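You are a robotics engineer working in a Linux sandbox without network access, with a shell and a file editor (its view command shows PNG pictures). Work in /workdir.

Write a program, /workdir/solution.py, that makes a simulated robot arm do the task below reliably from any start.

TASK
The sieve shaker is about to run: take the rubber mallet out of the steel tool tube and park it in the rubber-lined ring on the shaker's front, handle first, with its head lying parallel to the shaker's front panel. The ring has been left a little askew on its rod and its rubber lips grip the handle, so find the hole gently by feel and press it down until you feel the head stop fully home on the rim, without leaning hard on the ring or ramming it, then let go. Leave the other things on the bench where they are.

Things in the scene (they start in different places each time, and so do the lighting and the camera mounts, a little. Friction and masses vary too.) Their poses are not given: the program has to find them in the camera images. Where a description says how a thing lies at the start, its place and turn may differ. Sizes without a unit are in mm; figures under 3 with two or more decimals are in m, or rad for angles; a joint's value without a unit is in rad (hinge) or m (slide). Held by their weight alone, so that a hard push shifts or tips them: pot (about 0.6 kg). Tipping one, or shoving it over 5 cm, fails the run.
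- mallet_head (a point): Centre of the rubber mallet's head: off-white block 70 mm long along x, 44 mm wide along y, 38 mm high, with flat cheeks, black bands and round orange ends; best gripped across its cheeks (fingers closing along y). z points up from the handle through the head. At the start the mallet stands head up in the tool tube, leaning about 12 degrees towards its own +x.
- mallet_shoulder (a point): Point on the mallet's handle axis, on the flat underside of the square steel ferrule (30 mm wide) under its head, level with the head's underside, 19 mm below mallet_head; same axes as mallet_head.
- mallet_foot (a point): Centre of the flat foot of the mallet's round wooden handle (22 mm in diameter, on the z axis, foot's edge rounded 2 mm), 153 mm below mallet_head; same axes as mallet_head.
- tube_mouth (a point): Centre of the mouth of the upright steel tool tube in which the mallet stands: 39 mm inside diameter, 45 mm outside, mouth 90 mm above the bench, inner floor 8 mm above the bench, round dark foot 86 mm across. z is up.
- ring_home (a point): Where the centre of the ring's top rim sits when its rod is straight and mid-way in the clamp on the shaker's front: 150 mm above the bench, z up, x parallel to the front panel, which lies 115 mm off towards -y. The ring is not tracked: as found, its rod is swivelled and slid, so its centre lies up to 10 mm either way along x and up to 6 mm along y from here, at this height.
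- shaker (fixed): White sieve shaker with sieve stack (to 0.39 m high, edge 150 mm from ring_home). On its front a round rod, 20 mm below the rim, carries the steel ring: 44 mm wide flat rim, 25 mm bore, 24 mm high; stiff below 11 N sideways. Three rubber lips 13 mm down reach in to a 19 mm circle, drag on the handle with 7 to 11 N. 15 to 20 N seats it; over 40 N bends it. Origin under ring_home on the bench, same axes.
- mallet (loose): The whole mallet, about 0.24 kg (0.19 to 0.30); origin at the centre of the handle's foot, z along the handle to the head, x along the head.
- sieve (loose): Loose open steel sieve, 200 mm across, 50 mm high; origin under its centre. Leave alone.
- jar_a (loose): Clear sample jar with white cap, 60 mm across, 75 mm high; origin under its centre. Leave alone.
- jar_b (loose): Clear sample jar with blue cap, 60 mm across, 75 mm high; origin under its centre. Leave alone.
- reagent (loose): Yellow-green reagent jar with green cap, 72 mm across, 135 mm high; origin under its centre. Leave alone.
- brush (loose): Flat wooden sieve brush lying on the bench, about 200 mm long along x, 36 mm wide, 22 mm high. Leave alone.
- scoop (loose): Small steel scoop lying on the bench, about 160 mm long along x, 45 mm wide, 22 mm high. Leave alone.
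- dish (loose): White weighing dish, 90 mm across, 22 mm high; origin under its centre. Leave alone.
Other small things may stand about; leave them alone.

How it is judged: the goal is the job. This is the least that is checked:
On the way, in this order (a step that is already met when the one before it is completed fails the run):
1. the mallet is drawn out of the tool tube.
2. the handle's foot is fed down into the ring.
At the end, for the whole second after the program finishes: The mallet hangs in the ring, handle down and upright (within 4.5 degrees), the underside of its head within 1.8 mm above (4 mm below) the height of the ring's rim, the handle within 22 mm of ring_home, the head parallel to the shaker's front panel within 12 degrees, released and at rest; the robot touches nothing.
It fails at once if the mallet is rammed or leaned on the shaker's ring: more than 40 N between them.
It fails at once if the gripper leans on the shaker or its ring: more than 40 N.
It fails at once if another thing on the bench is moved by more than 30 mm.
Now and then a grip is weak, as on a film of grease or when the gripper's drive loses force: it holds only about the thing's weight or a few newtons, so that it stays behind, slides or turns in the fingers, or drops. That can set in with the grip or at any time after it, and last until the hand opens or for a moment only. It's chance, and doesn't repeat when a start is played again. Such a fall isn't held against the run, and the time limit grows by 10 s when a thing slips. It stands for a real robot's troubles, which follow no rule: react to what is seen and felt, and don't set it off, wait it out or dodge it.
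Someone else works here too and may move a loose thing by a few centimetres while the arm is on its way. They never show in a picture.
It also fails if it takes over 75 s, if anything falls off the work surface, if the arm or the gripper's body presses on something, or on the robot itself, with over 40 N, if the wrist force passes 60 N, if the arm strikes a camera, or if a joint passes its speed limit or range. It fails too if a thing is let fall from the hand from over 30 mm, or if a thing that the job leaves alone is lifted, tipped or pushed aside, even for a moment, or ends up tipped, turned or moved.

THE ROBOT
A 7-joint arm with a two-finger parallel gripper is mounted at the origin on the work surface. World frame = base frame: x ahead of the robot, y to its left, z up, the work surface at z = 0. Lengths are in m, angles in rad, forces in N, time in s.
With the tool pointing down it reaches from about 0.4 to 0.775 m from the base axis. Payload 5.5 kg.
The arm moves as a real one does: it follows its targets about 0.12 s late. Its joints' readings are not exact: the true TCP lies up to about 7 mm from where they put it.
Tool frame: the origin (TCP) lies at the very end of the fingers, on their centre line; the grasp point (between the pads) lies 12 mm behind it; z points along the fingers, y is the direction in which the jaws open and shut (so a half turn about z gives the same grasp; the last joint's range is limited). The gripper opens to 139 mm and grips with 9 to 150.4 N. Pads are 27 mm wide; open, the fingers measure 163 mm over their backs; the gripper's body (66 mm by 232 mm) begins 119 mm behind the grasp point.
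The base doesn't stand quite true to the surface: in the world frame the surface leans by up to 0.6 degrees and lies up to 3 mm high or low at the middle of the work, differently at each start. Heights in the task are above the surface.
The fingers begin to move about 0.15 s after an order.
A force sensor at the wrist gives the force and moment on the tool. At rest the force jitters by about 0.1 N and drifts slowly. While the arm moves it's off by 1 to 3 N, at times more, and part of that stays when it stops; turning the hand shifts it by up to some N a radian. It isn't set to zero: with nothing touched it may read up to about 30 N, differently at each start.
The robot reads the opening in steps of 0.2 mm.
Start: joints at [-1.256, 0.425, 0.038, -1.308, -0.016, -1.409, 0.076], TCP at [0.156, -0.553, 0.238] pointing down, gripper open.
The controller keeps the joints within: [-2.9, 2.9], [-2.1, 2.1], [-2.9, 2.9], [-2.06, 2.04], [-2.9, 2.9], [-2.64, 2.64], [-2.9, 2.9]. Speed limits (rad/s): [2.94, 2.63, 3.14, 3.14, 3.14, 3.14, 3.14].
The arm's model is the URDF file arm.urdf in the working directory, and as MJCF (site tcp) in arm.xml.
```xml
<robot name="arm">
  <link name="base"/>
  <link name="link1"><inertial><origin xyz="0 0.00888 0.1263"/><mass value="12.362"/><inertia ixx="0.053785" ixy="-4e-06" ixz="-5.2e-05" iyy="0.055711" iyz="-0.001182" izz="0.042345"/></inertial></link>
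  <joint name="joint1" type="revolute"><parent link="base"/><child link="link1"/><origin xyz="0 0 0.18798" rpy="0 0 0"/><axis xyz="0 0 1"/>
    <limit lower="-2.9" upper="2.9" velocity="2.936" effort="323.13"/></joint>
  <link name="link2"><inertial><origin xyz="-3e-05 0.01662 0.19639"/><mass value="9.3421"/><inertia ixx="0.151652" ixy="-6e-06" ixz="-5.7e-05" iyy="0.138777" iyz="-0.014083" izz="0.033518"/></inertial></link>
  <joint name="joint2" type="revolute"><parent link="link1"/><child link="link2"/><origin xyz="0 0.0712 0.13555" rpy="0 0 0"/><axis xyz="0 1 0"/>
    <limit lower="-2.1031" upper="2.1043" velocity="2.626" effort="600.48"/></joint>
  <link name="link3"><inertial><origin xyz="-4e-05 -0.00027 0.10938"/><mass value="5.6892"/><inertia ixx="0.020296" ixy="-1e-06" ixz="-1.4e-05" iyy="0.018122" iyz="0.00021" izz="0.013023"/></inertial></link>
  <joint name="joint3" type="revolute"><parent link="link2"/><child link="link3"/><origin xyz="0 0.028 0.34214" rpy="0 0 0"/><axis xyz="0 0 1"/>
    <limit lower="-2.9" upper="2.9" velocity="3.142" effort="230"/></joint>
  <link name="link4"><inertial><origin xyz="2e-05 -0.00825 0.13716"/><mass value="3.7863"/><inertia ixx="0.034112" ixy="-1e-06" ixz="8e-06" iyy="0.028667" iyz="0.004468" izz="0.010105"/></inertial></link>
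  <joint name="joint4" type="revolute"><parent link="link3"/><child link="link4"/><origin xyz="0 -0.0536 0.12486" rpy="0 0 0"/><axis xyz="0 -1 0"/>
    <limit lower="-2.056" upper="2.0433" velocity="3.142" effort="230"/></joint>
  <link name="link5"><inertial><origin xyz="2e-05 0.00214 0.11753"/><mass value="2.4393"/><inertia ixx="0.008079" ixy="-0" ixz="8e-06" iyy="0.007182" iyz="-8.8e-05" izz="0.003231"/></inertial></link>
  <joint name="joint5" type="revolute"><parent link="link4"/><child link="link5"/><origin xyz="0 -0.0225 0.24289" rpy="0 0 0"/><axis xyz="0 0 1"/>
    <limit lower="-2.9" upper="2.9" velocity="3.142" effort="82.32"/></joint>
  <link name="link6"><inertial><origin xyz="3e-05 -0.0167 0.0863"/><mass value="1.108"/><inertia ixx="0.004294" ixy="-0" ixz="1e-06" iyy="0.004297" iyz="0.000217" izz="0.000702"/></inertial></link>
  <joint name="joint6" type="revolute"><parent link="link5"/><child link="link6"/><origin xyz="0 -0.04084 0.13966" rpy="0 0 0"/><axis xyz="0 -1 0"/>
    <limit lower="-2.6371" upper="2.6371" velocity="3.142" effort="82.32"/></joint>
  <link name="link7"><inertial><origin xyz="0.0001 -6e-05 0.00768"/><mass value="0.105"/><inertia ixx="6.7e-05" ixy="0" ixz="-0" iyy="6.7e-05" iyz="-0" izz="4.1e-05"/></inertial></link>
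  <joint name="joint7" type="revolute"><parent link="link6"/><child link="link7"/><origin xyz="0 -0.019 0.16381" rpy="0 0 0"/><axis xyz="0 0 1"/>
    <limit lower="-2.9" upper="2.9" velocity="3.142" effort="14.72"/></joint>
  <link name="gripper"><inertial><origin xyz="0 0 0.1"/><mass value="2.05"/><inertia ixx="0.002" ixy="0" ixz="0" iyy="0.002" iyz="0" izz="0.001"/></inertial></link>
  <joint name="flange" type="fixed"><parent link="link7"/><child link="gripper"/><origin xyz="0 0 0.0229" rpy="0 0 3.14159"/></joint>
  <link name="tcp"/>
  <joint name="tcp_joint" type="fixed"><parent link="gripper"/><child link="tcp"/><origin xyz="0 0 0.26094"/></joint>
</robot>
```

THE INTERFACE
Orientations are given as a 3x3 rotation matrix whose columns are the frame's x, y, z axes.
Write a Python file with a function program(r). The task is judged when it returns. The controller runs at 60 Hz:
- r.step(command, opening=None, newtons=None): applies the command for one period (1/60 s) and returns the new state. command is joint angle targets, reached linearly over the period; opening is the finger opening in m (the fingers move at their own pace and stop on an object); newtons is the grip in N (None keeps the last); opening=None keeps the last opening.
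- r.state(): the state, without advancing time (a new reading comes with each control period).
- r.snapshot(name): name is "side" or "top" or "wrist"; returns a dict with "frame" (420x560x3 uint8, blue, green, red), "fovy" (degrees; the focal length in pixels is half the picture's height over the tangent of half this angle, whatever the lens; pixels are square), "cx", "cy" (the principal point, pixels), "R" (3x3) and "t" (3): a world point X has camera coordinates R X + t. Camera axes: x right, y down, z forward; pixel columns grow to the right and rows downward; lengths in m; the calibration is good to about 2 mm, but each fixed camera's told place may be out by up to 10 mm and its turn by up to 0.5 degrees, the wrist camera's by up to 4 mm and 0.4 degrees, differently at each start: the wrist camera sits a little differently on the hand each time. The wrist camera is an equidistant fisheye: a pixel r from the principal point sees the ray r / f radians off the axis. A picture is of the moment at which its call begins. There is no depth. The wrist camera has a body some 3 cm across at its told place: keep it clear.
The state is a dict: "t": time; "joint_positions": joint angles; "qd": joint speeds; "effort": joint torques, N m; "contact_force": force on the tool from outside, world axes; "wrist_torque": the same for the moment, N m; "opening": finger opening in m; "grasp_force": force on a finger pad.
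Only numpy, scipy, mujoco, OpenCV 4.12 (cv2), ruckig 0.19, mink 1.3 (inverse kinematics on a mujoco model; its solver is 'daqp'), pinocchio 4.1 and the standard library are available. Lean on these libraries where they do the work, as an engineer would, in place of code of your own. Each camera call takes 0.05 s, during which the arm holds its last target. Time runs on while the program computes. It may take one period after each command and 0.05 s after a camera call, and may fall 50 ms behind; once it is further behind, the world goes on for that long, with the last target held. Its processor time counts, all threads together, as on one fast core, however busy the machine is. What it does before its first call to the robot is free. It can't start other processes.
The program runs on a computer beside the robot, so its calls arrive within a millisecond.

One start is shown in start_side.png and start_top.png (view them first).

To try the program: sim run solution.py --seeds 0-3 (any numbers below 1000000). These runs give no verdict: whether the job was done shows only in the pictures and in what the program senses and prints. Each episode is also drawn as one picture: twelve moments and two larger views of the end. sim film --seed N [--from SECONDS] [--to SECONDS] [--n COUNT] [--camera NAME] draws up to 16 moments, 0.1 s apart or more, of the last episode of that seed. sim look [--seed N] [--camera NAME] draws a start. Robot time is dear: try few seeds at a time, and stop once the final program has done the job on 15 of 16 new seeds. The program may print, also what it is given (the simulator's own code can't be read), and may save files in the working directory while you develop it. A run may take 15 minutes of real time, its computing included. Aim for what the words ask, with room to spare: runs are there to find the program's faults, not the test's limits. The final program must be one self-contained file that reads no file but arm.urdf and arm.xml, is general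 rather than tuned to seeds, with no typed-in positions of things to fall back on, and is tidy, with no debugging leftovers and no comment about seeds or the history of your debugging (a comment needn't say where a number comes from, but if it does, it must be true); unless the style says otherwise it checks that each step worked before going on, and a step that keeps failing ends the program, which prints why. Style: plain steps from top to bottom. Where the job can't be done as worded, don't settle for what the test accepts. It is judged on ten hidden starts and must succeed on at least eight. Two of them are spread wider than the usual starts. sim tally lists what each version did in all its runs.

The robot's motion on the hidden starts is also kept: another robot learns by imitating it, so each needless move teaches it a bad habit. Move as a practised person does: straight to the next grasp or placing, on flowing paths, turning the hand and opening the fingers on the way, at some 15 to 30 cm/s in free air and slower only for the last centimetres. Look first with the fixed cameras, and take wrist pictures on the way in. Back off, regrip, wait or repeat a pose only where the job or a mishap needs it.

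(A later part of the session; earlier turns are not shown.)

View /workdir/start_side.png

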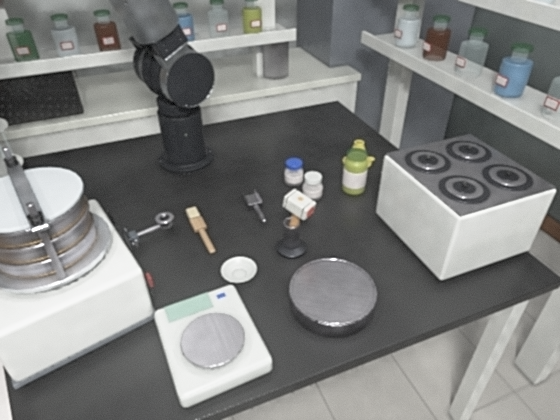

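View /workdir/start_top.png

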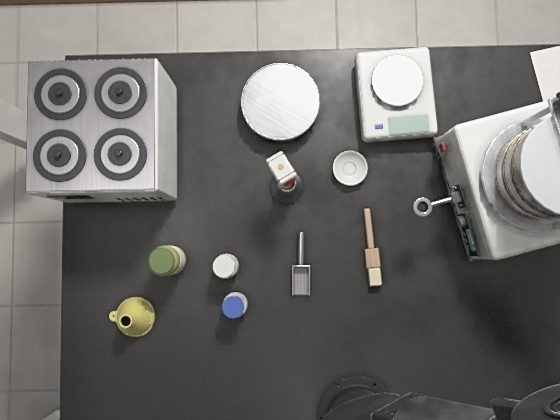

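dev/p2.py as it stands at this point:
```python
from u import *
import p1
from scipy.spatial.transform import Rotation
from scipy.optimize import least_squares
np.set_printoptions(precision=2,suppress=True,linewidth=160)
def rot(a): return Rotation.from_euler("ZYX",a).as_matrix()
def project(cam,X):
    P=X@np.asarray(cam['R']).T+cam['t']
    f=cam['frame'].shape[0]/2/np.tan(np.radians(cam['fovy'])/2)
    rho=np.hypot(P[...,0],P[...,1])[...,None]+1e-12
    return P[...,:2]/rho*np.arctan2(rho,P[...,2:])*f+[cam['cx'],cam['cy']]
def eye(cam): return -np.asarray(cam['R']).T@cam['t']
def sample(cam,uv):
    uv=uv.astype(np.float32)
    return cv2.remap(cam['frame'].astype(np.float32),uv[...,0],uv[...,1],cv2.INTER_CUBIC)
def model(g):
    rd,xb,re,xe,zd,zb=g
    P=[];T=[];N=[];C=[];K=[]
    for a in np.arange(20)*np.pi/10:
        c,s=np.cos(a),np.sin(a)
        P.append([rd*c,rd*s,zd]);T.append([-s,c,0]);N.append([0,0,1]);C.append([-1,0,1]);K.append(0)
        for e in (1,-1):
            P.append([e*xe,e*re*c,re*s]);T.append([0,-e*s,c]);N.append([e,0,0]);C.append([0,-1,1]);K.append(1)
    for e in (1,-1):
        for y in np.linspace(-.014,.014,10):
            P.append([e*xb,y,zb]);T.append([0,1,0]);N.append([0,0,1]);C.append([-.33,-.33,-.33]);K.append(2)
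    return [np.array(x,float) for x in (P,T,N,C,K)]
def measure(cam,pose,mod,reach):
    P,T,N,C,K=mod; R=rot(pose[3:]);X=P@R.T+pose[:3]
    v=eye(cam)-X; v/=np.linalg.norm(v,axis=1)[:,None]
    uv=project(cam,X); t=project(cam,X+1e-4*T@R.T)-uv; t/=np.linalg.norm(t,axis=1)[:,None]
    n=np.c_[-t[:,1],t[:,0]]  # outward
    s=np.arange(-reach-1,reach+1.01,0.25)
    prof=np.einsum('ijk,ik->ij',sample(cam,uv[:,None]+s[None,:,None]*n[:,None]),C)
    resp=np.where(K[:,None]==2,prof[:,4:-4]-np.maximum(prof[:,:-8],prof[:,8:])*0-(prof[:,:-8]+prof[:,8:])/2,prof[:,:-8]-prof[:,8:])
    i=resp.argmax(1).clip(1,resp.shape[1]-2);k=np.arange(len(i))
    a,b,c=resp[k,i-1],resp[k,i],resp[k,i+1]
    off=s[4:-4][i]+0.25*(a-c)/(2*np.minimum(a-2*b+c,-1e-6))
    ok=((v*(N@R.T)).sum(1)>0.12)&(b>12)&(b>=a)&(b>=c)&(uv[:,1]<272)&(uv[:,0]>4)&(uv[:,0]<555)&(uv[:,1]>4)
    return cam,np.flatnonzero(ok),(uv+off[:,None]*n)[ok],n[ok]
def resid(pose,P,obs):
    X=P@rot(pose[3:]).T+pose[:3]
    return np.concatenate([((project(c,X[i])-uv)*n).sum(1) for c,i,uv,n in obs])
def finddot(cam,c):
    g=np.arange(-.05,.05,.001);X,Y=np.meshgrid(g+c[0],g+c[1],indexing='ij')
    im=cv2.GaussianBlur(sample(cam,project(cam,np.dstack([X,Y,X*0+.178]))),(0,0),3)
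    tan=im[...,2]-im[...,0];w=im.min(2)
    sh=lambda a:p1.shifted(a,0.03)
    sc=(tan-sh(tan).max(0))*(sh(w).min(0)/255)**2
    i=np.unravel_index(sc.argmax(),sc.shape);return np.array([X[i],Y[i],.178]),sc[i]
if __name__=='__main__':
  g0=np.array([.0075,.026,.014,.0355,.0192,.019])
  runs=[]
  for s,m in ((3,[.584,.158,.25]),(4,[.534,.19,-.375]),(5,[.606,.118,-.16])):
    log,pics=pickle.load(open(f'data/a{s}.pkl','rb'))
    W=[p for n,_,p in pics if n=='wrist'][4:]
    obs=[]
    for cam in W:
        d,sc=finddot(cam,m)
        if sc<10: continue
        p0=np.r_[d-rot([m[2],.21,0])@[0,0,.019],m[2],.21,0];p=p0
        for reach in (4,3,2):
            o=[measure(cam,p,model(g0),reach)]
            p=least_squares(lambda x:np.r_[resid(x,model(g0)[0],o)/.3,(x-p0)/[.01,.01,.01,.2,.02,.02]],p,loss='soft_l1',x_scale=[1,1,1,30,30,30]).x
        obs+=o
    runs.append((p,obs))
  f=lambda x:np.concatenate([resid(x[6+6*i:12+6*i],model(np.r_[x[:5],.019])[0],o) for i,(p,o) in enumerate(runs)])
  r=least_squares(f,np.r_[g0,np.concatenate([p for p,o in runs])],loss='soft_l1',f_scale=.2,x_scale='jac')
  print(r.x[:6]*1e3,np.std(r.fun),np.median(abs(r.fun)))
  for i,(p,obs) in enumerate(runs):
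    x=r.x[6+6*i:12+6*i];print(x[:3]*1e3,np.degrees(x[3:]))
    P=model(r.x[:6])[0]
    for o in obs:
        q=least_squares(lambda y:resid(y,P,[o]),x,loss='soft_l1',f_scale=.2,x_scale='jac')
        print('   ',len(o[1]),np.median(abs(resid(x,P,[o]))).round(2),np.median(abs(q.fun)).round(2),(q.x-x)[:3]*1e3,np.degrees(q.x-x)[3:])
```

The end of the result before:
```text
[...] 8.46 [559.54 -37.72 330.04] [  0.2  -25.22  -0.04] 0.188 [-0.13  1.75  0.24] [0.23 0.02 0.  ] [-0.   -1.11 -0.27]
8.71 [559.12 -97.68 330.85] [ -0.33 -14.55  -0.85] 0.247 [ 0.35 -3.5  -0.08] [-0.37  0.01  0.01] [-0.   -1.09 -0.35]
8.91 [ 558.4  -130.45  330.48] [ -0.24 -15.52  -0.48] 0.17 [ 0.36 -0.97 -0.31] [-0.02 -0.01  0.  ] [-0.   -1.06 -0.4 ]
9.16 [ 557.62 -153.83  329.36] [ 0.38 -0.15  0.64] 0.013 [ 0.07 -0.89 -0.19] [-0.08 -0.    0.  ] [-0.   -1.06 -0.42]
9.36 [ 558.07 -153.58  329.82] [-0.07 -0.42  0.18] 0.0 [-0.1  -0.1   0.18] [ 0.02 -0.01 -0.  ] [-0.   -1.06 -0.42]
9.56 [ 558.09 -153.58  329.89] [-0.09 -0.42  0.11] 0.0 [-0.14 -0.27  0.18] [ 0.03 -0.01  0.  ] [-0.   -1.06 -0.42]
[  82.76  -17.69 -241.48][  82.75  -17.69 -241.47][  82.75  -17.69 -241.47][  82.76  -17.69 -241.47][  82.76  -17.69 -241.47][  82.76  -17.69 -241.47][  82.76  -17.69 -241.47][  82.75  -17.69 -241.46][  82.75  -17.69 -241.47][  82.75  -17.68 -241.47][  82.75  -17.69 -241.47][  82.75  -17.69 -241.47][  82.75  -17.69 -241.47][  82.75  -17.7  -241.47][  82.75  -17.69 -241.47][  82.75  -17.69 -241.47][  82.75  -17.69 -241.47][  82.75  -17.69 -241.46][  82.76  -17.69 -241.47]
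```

```bash
cd /workdir/dev; python3 - <<'E'
s=open('p2.py').read()
s=s.replace("P=model(r.x[:6])[0]","P=model(np.r_[r.x[:5],.019])[0]").replace("g0=np.array([.0075,.026,.014,.0355,.0192,.019])","g0=np.array([.007,.025,.015,.035,.019,.019])")
s=s.replace("  runs=[]\n","  runs=[];ims=[]\n").replace("        obs+=o\n","""        obs+=o
        if s==3:
            c=project(cam,p[:3]).round();im=crop(cam['frame'],c[0],c[1],50,5)
            for q in o[0][2]: cv2.circle(im,tuple(((q-c+49.5)*5+2).round().astype(int)),2,(0,255,0),-1)
            ims.append(im)
""").replace("  f=lambda x","  cv2.imwrite('../pics/z.png',grid(ims[:12],4))\n  f=lambda x")
open('p2.py','w').write(s)
E
python3 p2.py
```

View /workdir/pics/z.png

```text
[     7.08     24.92     15.26     34.68     17.65 -98327.02] 0.5943428744776091 0.33000827603822197
[583.82 168.34 162.44] [14.23  9.74 -0.26]
    60 0.37 0.15 [ 0.59 -3.21  1.35] [-1.57  0.52 -2.45]
    40 0.3 0.08 [-0.22 -4.89  4.3 ] [-0.92  1.63 -0.47]
    59 0.31 0.15 [-0.47 -0.27  2.41] [1.08 1.88 4.16]
    40 0.17 0.12 [ 1.82  0.51 -0.98] [-0.41 -6.96 -0.08]
    40 0.4 0.08 [-3.48  2.64 -0.01] [-0.42  7.72 10.29]
    40 0.21 0.06 [-1.79  1.48 -1.2 ] [-0.93  2.44  5.02]
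    40 0.2 0.09 [4.03 2.79 6.9 ] [-1.91 -5.08  4.17]
    60 0.33 0.13 [ 0.3   0.16 -0.  ] [ 0.15 -0.57  0.18]
    50 0.45 0.2 [1.62 0.97 3.65] [-0.42  0.58  1.16]
    40 0.5 0.11 [-1.17  3.75  1.16] [-0.23 -0.37 11.  ]
    40 0.14 0.08 [ 1.4  -0.22 -1.05] [-0.64 -4.98 -3.14]
    40 0.19 0.16 [-0.49 -1.21  4.36] [-0.14  3.38  1.41]
    40 0.16 0.14 [ 0.48  1.27 -2.53] [-0.26 -2.31  0.67]
    46 0.23 0.12 [-0.59 -3.12  4.56] [0.75 3.62 3.49]
    46 0.33 0.18 [-0.24 -5.4   5.93] [-0.28  4.22  0.19]
[541.76 193.96 162.62] [-21.76  10.53  -1.67]
    40 0.55 0.15 [ 0.33 -2.33  1.4 ] [-0.12  0.33  0.9 ]
    40 0.4 0.14 [-0.08 -1.4   1.1 ] [ 0.43  1.45 -1.76]
    40 0.25 0.11 [-1.2  -0.24  1.48] [0.69 5.44 0.27]
    40 0.12 0.06 [ 0.6  -0.48  0.54] [-0.03 -2.39 -0.71]
    40 0.33 0.12 [-1.19 -0.2   0.38] [-0.35  2.5  -3.09]
    40 0.23 0.06 [ 3.91 -0.87  6.04] [ 0.38 -6.64  1.11]
    44 0.23 0.24 [-0.26 -1.03  0.21] [ 0.29 -0.72 -2.75]
    58 0.34 0.25 [ 0.02  0.03 -0.12] [0.09 0.13 1.03]
    50 0.45 0.1 [ 1.24 -0.19  2.93] [0.17 0.99 1.97]
    40 0.3 0.11 [-1.34 -0.67  1.24] [-0.35  2.49 -6.1 ]
    40 0.16 0.15 [-2.94 -1.62  4.11] [ -2.2    9.66 -10.14]
    35 0.27 0.11 [ 0.73 -2.21  2.59] [ 0.26 -0.84 -3.21]
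    30 0.47 0.18 [-1.56 -0.69 -1.54] [ 0.95  3.76 -5.7 ]
[613.73 119.75 161.24] [-8.09 10.29 -1.65]
    60 0.8 0.16 [-1.89 -7.14  4.68] [-0.08  2.57  1.17]
    60 0.69 0.23 [-1.12 -3.73  3.28] [0.03 3.18 0.95]
    40 0.42 0.12 [-0.06 -0.18 -1.11] [-1.09  0.7   1.82]
    40 0.18 0.13 [ 5.28 -2.7   8.61] [ -0.46 -14.82  -1.8 ]
    40 0.52 0.05 [-2.78  1.69 -1.71] [-0.75  6.35  2.28]
    40 0.56 0.09 [-0.93  1.4  -2.97] [-1.02 -0.92  3.04]
    40 0.24 0.13 [1.63 1.57 1.93] [-1.12 -2.5   4.35]
    57 0.36 0.18 [-0.57  0.81 -1.63] [-0.42 -0.54  1.7 ]
    50 0.34 0.11 [0.81 0.95 2.02] [-1.04  0.6   1.95]
    40 0.37 0.06 [1.28 5.82 1.13] [-0.34 -2.19 17.06]
    40 0.17 0.08 [3.52 6.47 0.12] [-2.45 -7.45 22.71]
    40 0.57 0.12 [ 0.52  0.02 -2.42] [-0.72  0.23 -1.03]
    40 1.07 0.14 [ 0.55 -1.7  -1.46] [-1.2   1.77 -2.78]
    40 1.23 0.13 [ 0.06 -5.06  1.52] [-2.    3.27 -4.78]
    40 1.18 0.14 [ 2.2  -0.23 -4.25] [-1.24 -2.46 -1.02]
```

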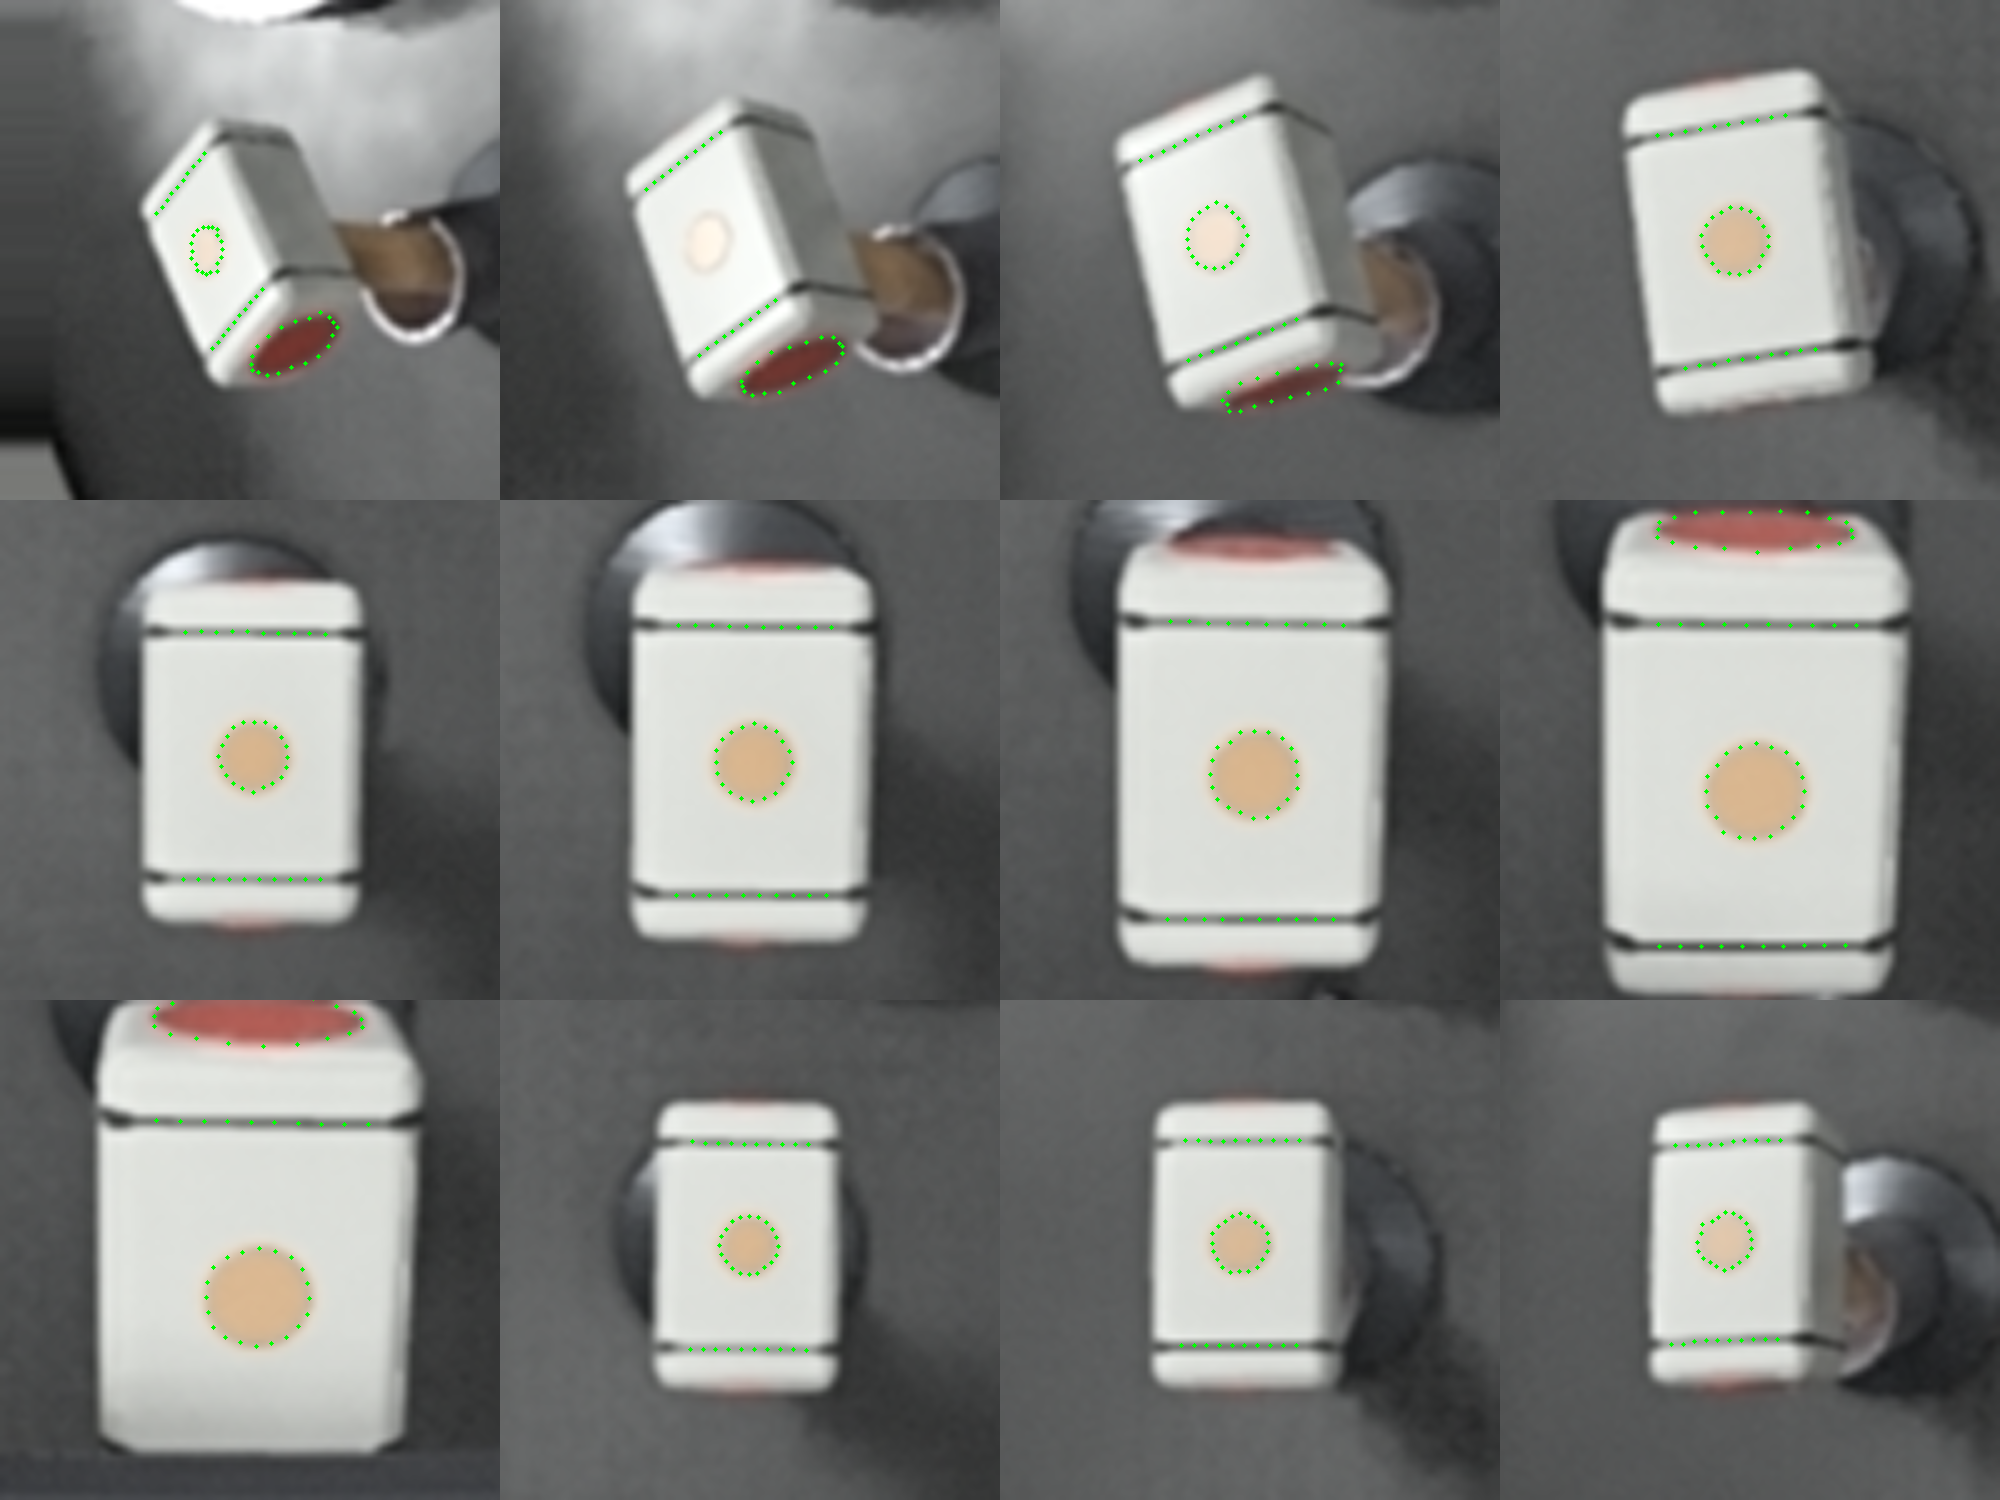

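```bash
cd /workdir/dev; cat > p3.py <<'E'
from p2 import *
from scipy.optimize import brentq
# lean from geometry: foot rounded 2mm
def gap(t):
    # foot corner centre radius 9, 2 above foot plane; +x corner on floor, -x corner on wall
    cx=-19.5+2; cz=8+2+18*np.sin(t)
    return ((19.5-cx)*np.cos(t)-(90-cz)*np.sin(t))-20
t=brentq(gap,0,.5);print('lean',np.degrees(t),'head z',10+9*np.sin(t)+151*np.cos(t),'dx',-17.5+9*np.cos(t)+151*np.sin(t))
g0=np.array([.007,.025,.015,.035,.019,.019])
runs=[]
for s,m in ((3,[.584,.158,.25]),(4,[.534,.19,-.375]),(5,[.606,.118,-.16])):
    log,pics=pickle.load(open(f'data/a{s}.pkl','rb'))
    W=[p for n,_,p in pics if n=='wrist'][4:]
    obs=[]
    for cam in W:
        d,sc=finddot(cam,m)
        if sc<10: continue
        p0=np.r_[d-rot([m[2],.21,0])@[0,0,.019],m[2],.21,0];p=p0
        for reach in (4,3,2):
            o=[measure(cam,p,model(g0),reach)]
            p=least_squares(lambda x:np.r_[resid(x,model(g0)[0],o)/.3,(x-p0)/[.01,.01,.01,.2,.02,.02]],p,loss='soft_l1',x_scale=[1,1,1,30,30,30]).x
        if len(o[0][1])>45: obs+=o
    runs.append((p,obs))
n=sum(len(o) for p,o in runs)
def f(x):
    P=model(np.r_[x[0],.025,x[1:4],.019])[0];k=0;out=[]
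    for i,(p,obs) in enumerate(runs):
        for o in obs:
            out.append(resid(np.r_[x[7+3*k:10+3*k],x[4+i],t,0],P,[o]));k+=1
    return np.concatenate(out)
x0=np.r_[.007,.015,.035,.019,[p[3] for p,o in runs],np.concatenate([p[:3] for p,obs in runs for o in obs])]
r=least_squares(f,x0,loss='soft_l1',f_scale=.2,x_scale='jac');x=r.x
print(x[:4]*1e3,np.median(abs(r.fun)))
P=model(np.r_[x[0],.025,x[1:4],.019])[0];k=0
for i,(p,obs) in enumerate(runs):
    print()
    for o in obs:
        p=np.r_[x[7+3*k:10+3*k],x[4+i],t,0];k+=1
        q=least_squares(lambda y:resid(y,P,[o]),p,loss='soft_l1',f_scale=.2,x_scale='jac')
        print(len(o[1]),p[:3]*1e3,np.median(abs(resid(p,P,[o]))).round(2),np.degrees(q.x-p)[3:],rot(p[3:]).T@(eye(o[0])-p[:3])*1e3)
E
python3 p3.py
```

```text
lean 12.245395144163435 head z 159.47336374017934 dx 23.32220226188644
[ 7.21 15.76 35.33 19.24] 0.1959468102573945

60 [583.72 164.17 164.47] 0.29 [-1.43 -2.66 -1.23] [-260.28 -298.94  350.54]
59 [583.65 167.32 162.63] 0.25 [ 0.78 -1.62  3.41] [-113.98 -144.19  355.23]
60 [581.32 167.76 158.84] 0.22 [ 0.27 -1.96 -0.21] [ 72.51   9.75 246.98]
50 [582.34 168.04 161.03] 0.23 [-0.28 -1.68  0.71] [ 78.51   9.53 229.55]
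46 [583.61 165.19 164.18] 0.17 [0.61 0.29 2.07] [-103.61 -281.48  394.24]
46 [583.7  165.05 164.08] 0.19 [-0.41  0.86 -0.85] [-105.1  -288.1   393.96]

58 [540.42 194.63 160.49] 0.15 [ 0.15 -0.45 -1.08] [ 68.76   9.32 244.34]
50 [540.19 194.59 160.31] 0.11 [ 0.06 -0.35  0.04] [ 75.57   9.54 229.8 ]

60 [613.29 114.99 161.38] 0.17 [-0.09  0.14 -0.2 ] [-163.4  -310.08  374.45]
60 [613.52 117.75 160.37] 0.2 [0.36 0.41 0.02] [-114.66 -224.33  370.71]
57 [610.97 120.81 156.77] 0.19 [ 0.34 -1.37  0.02] [ 67.61  12.27 248.02]
50 [611.72 120.79 158.61] 0.18 [-0.38 -1.04  0.05] [ 73.89  12.06 231.  ]
```

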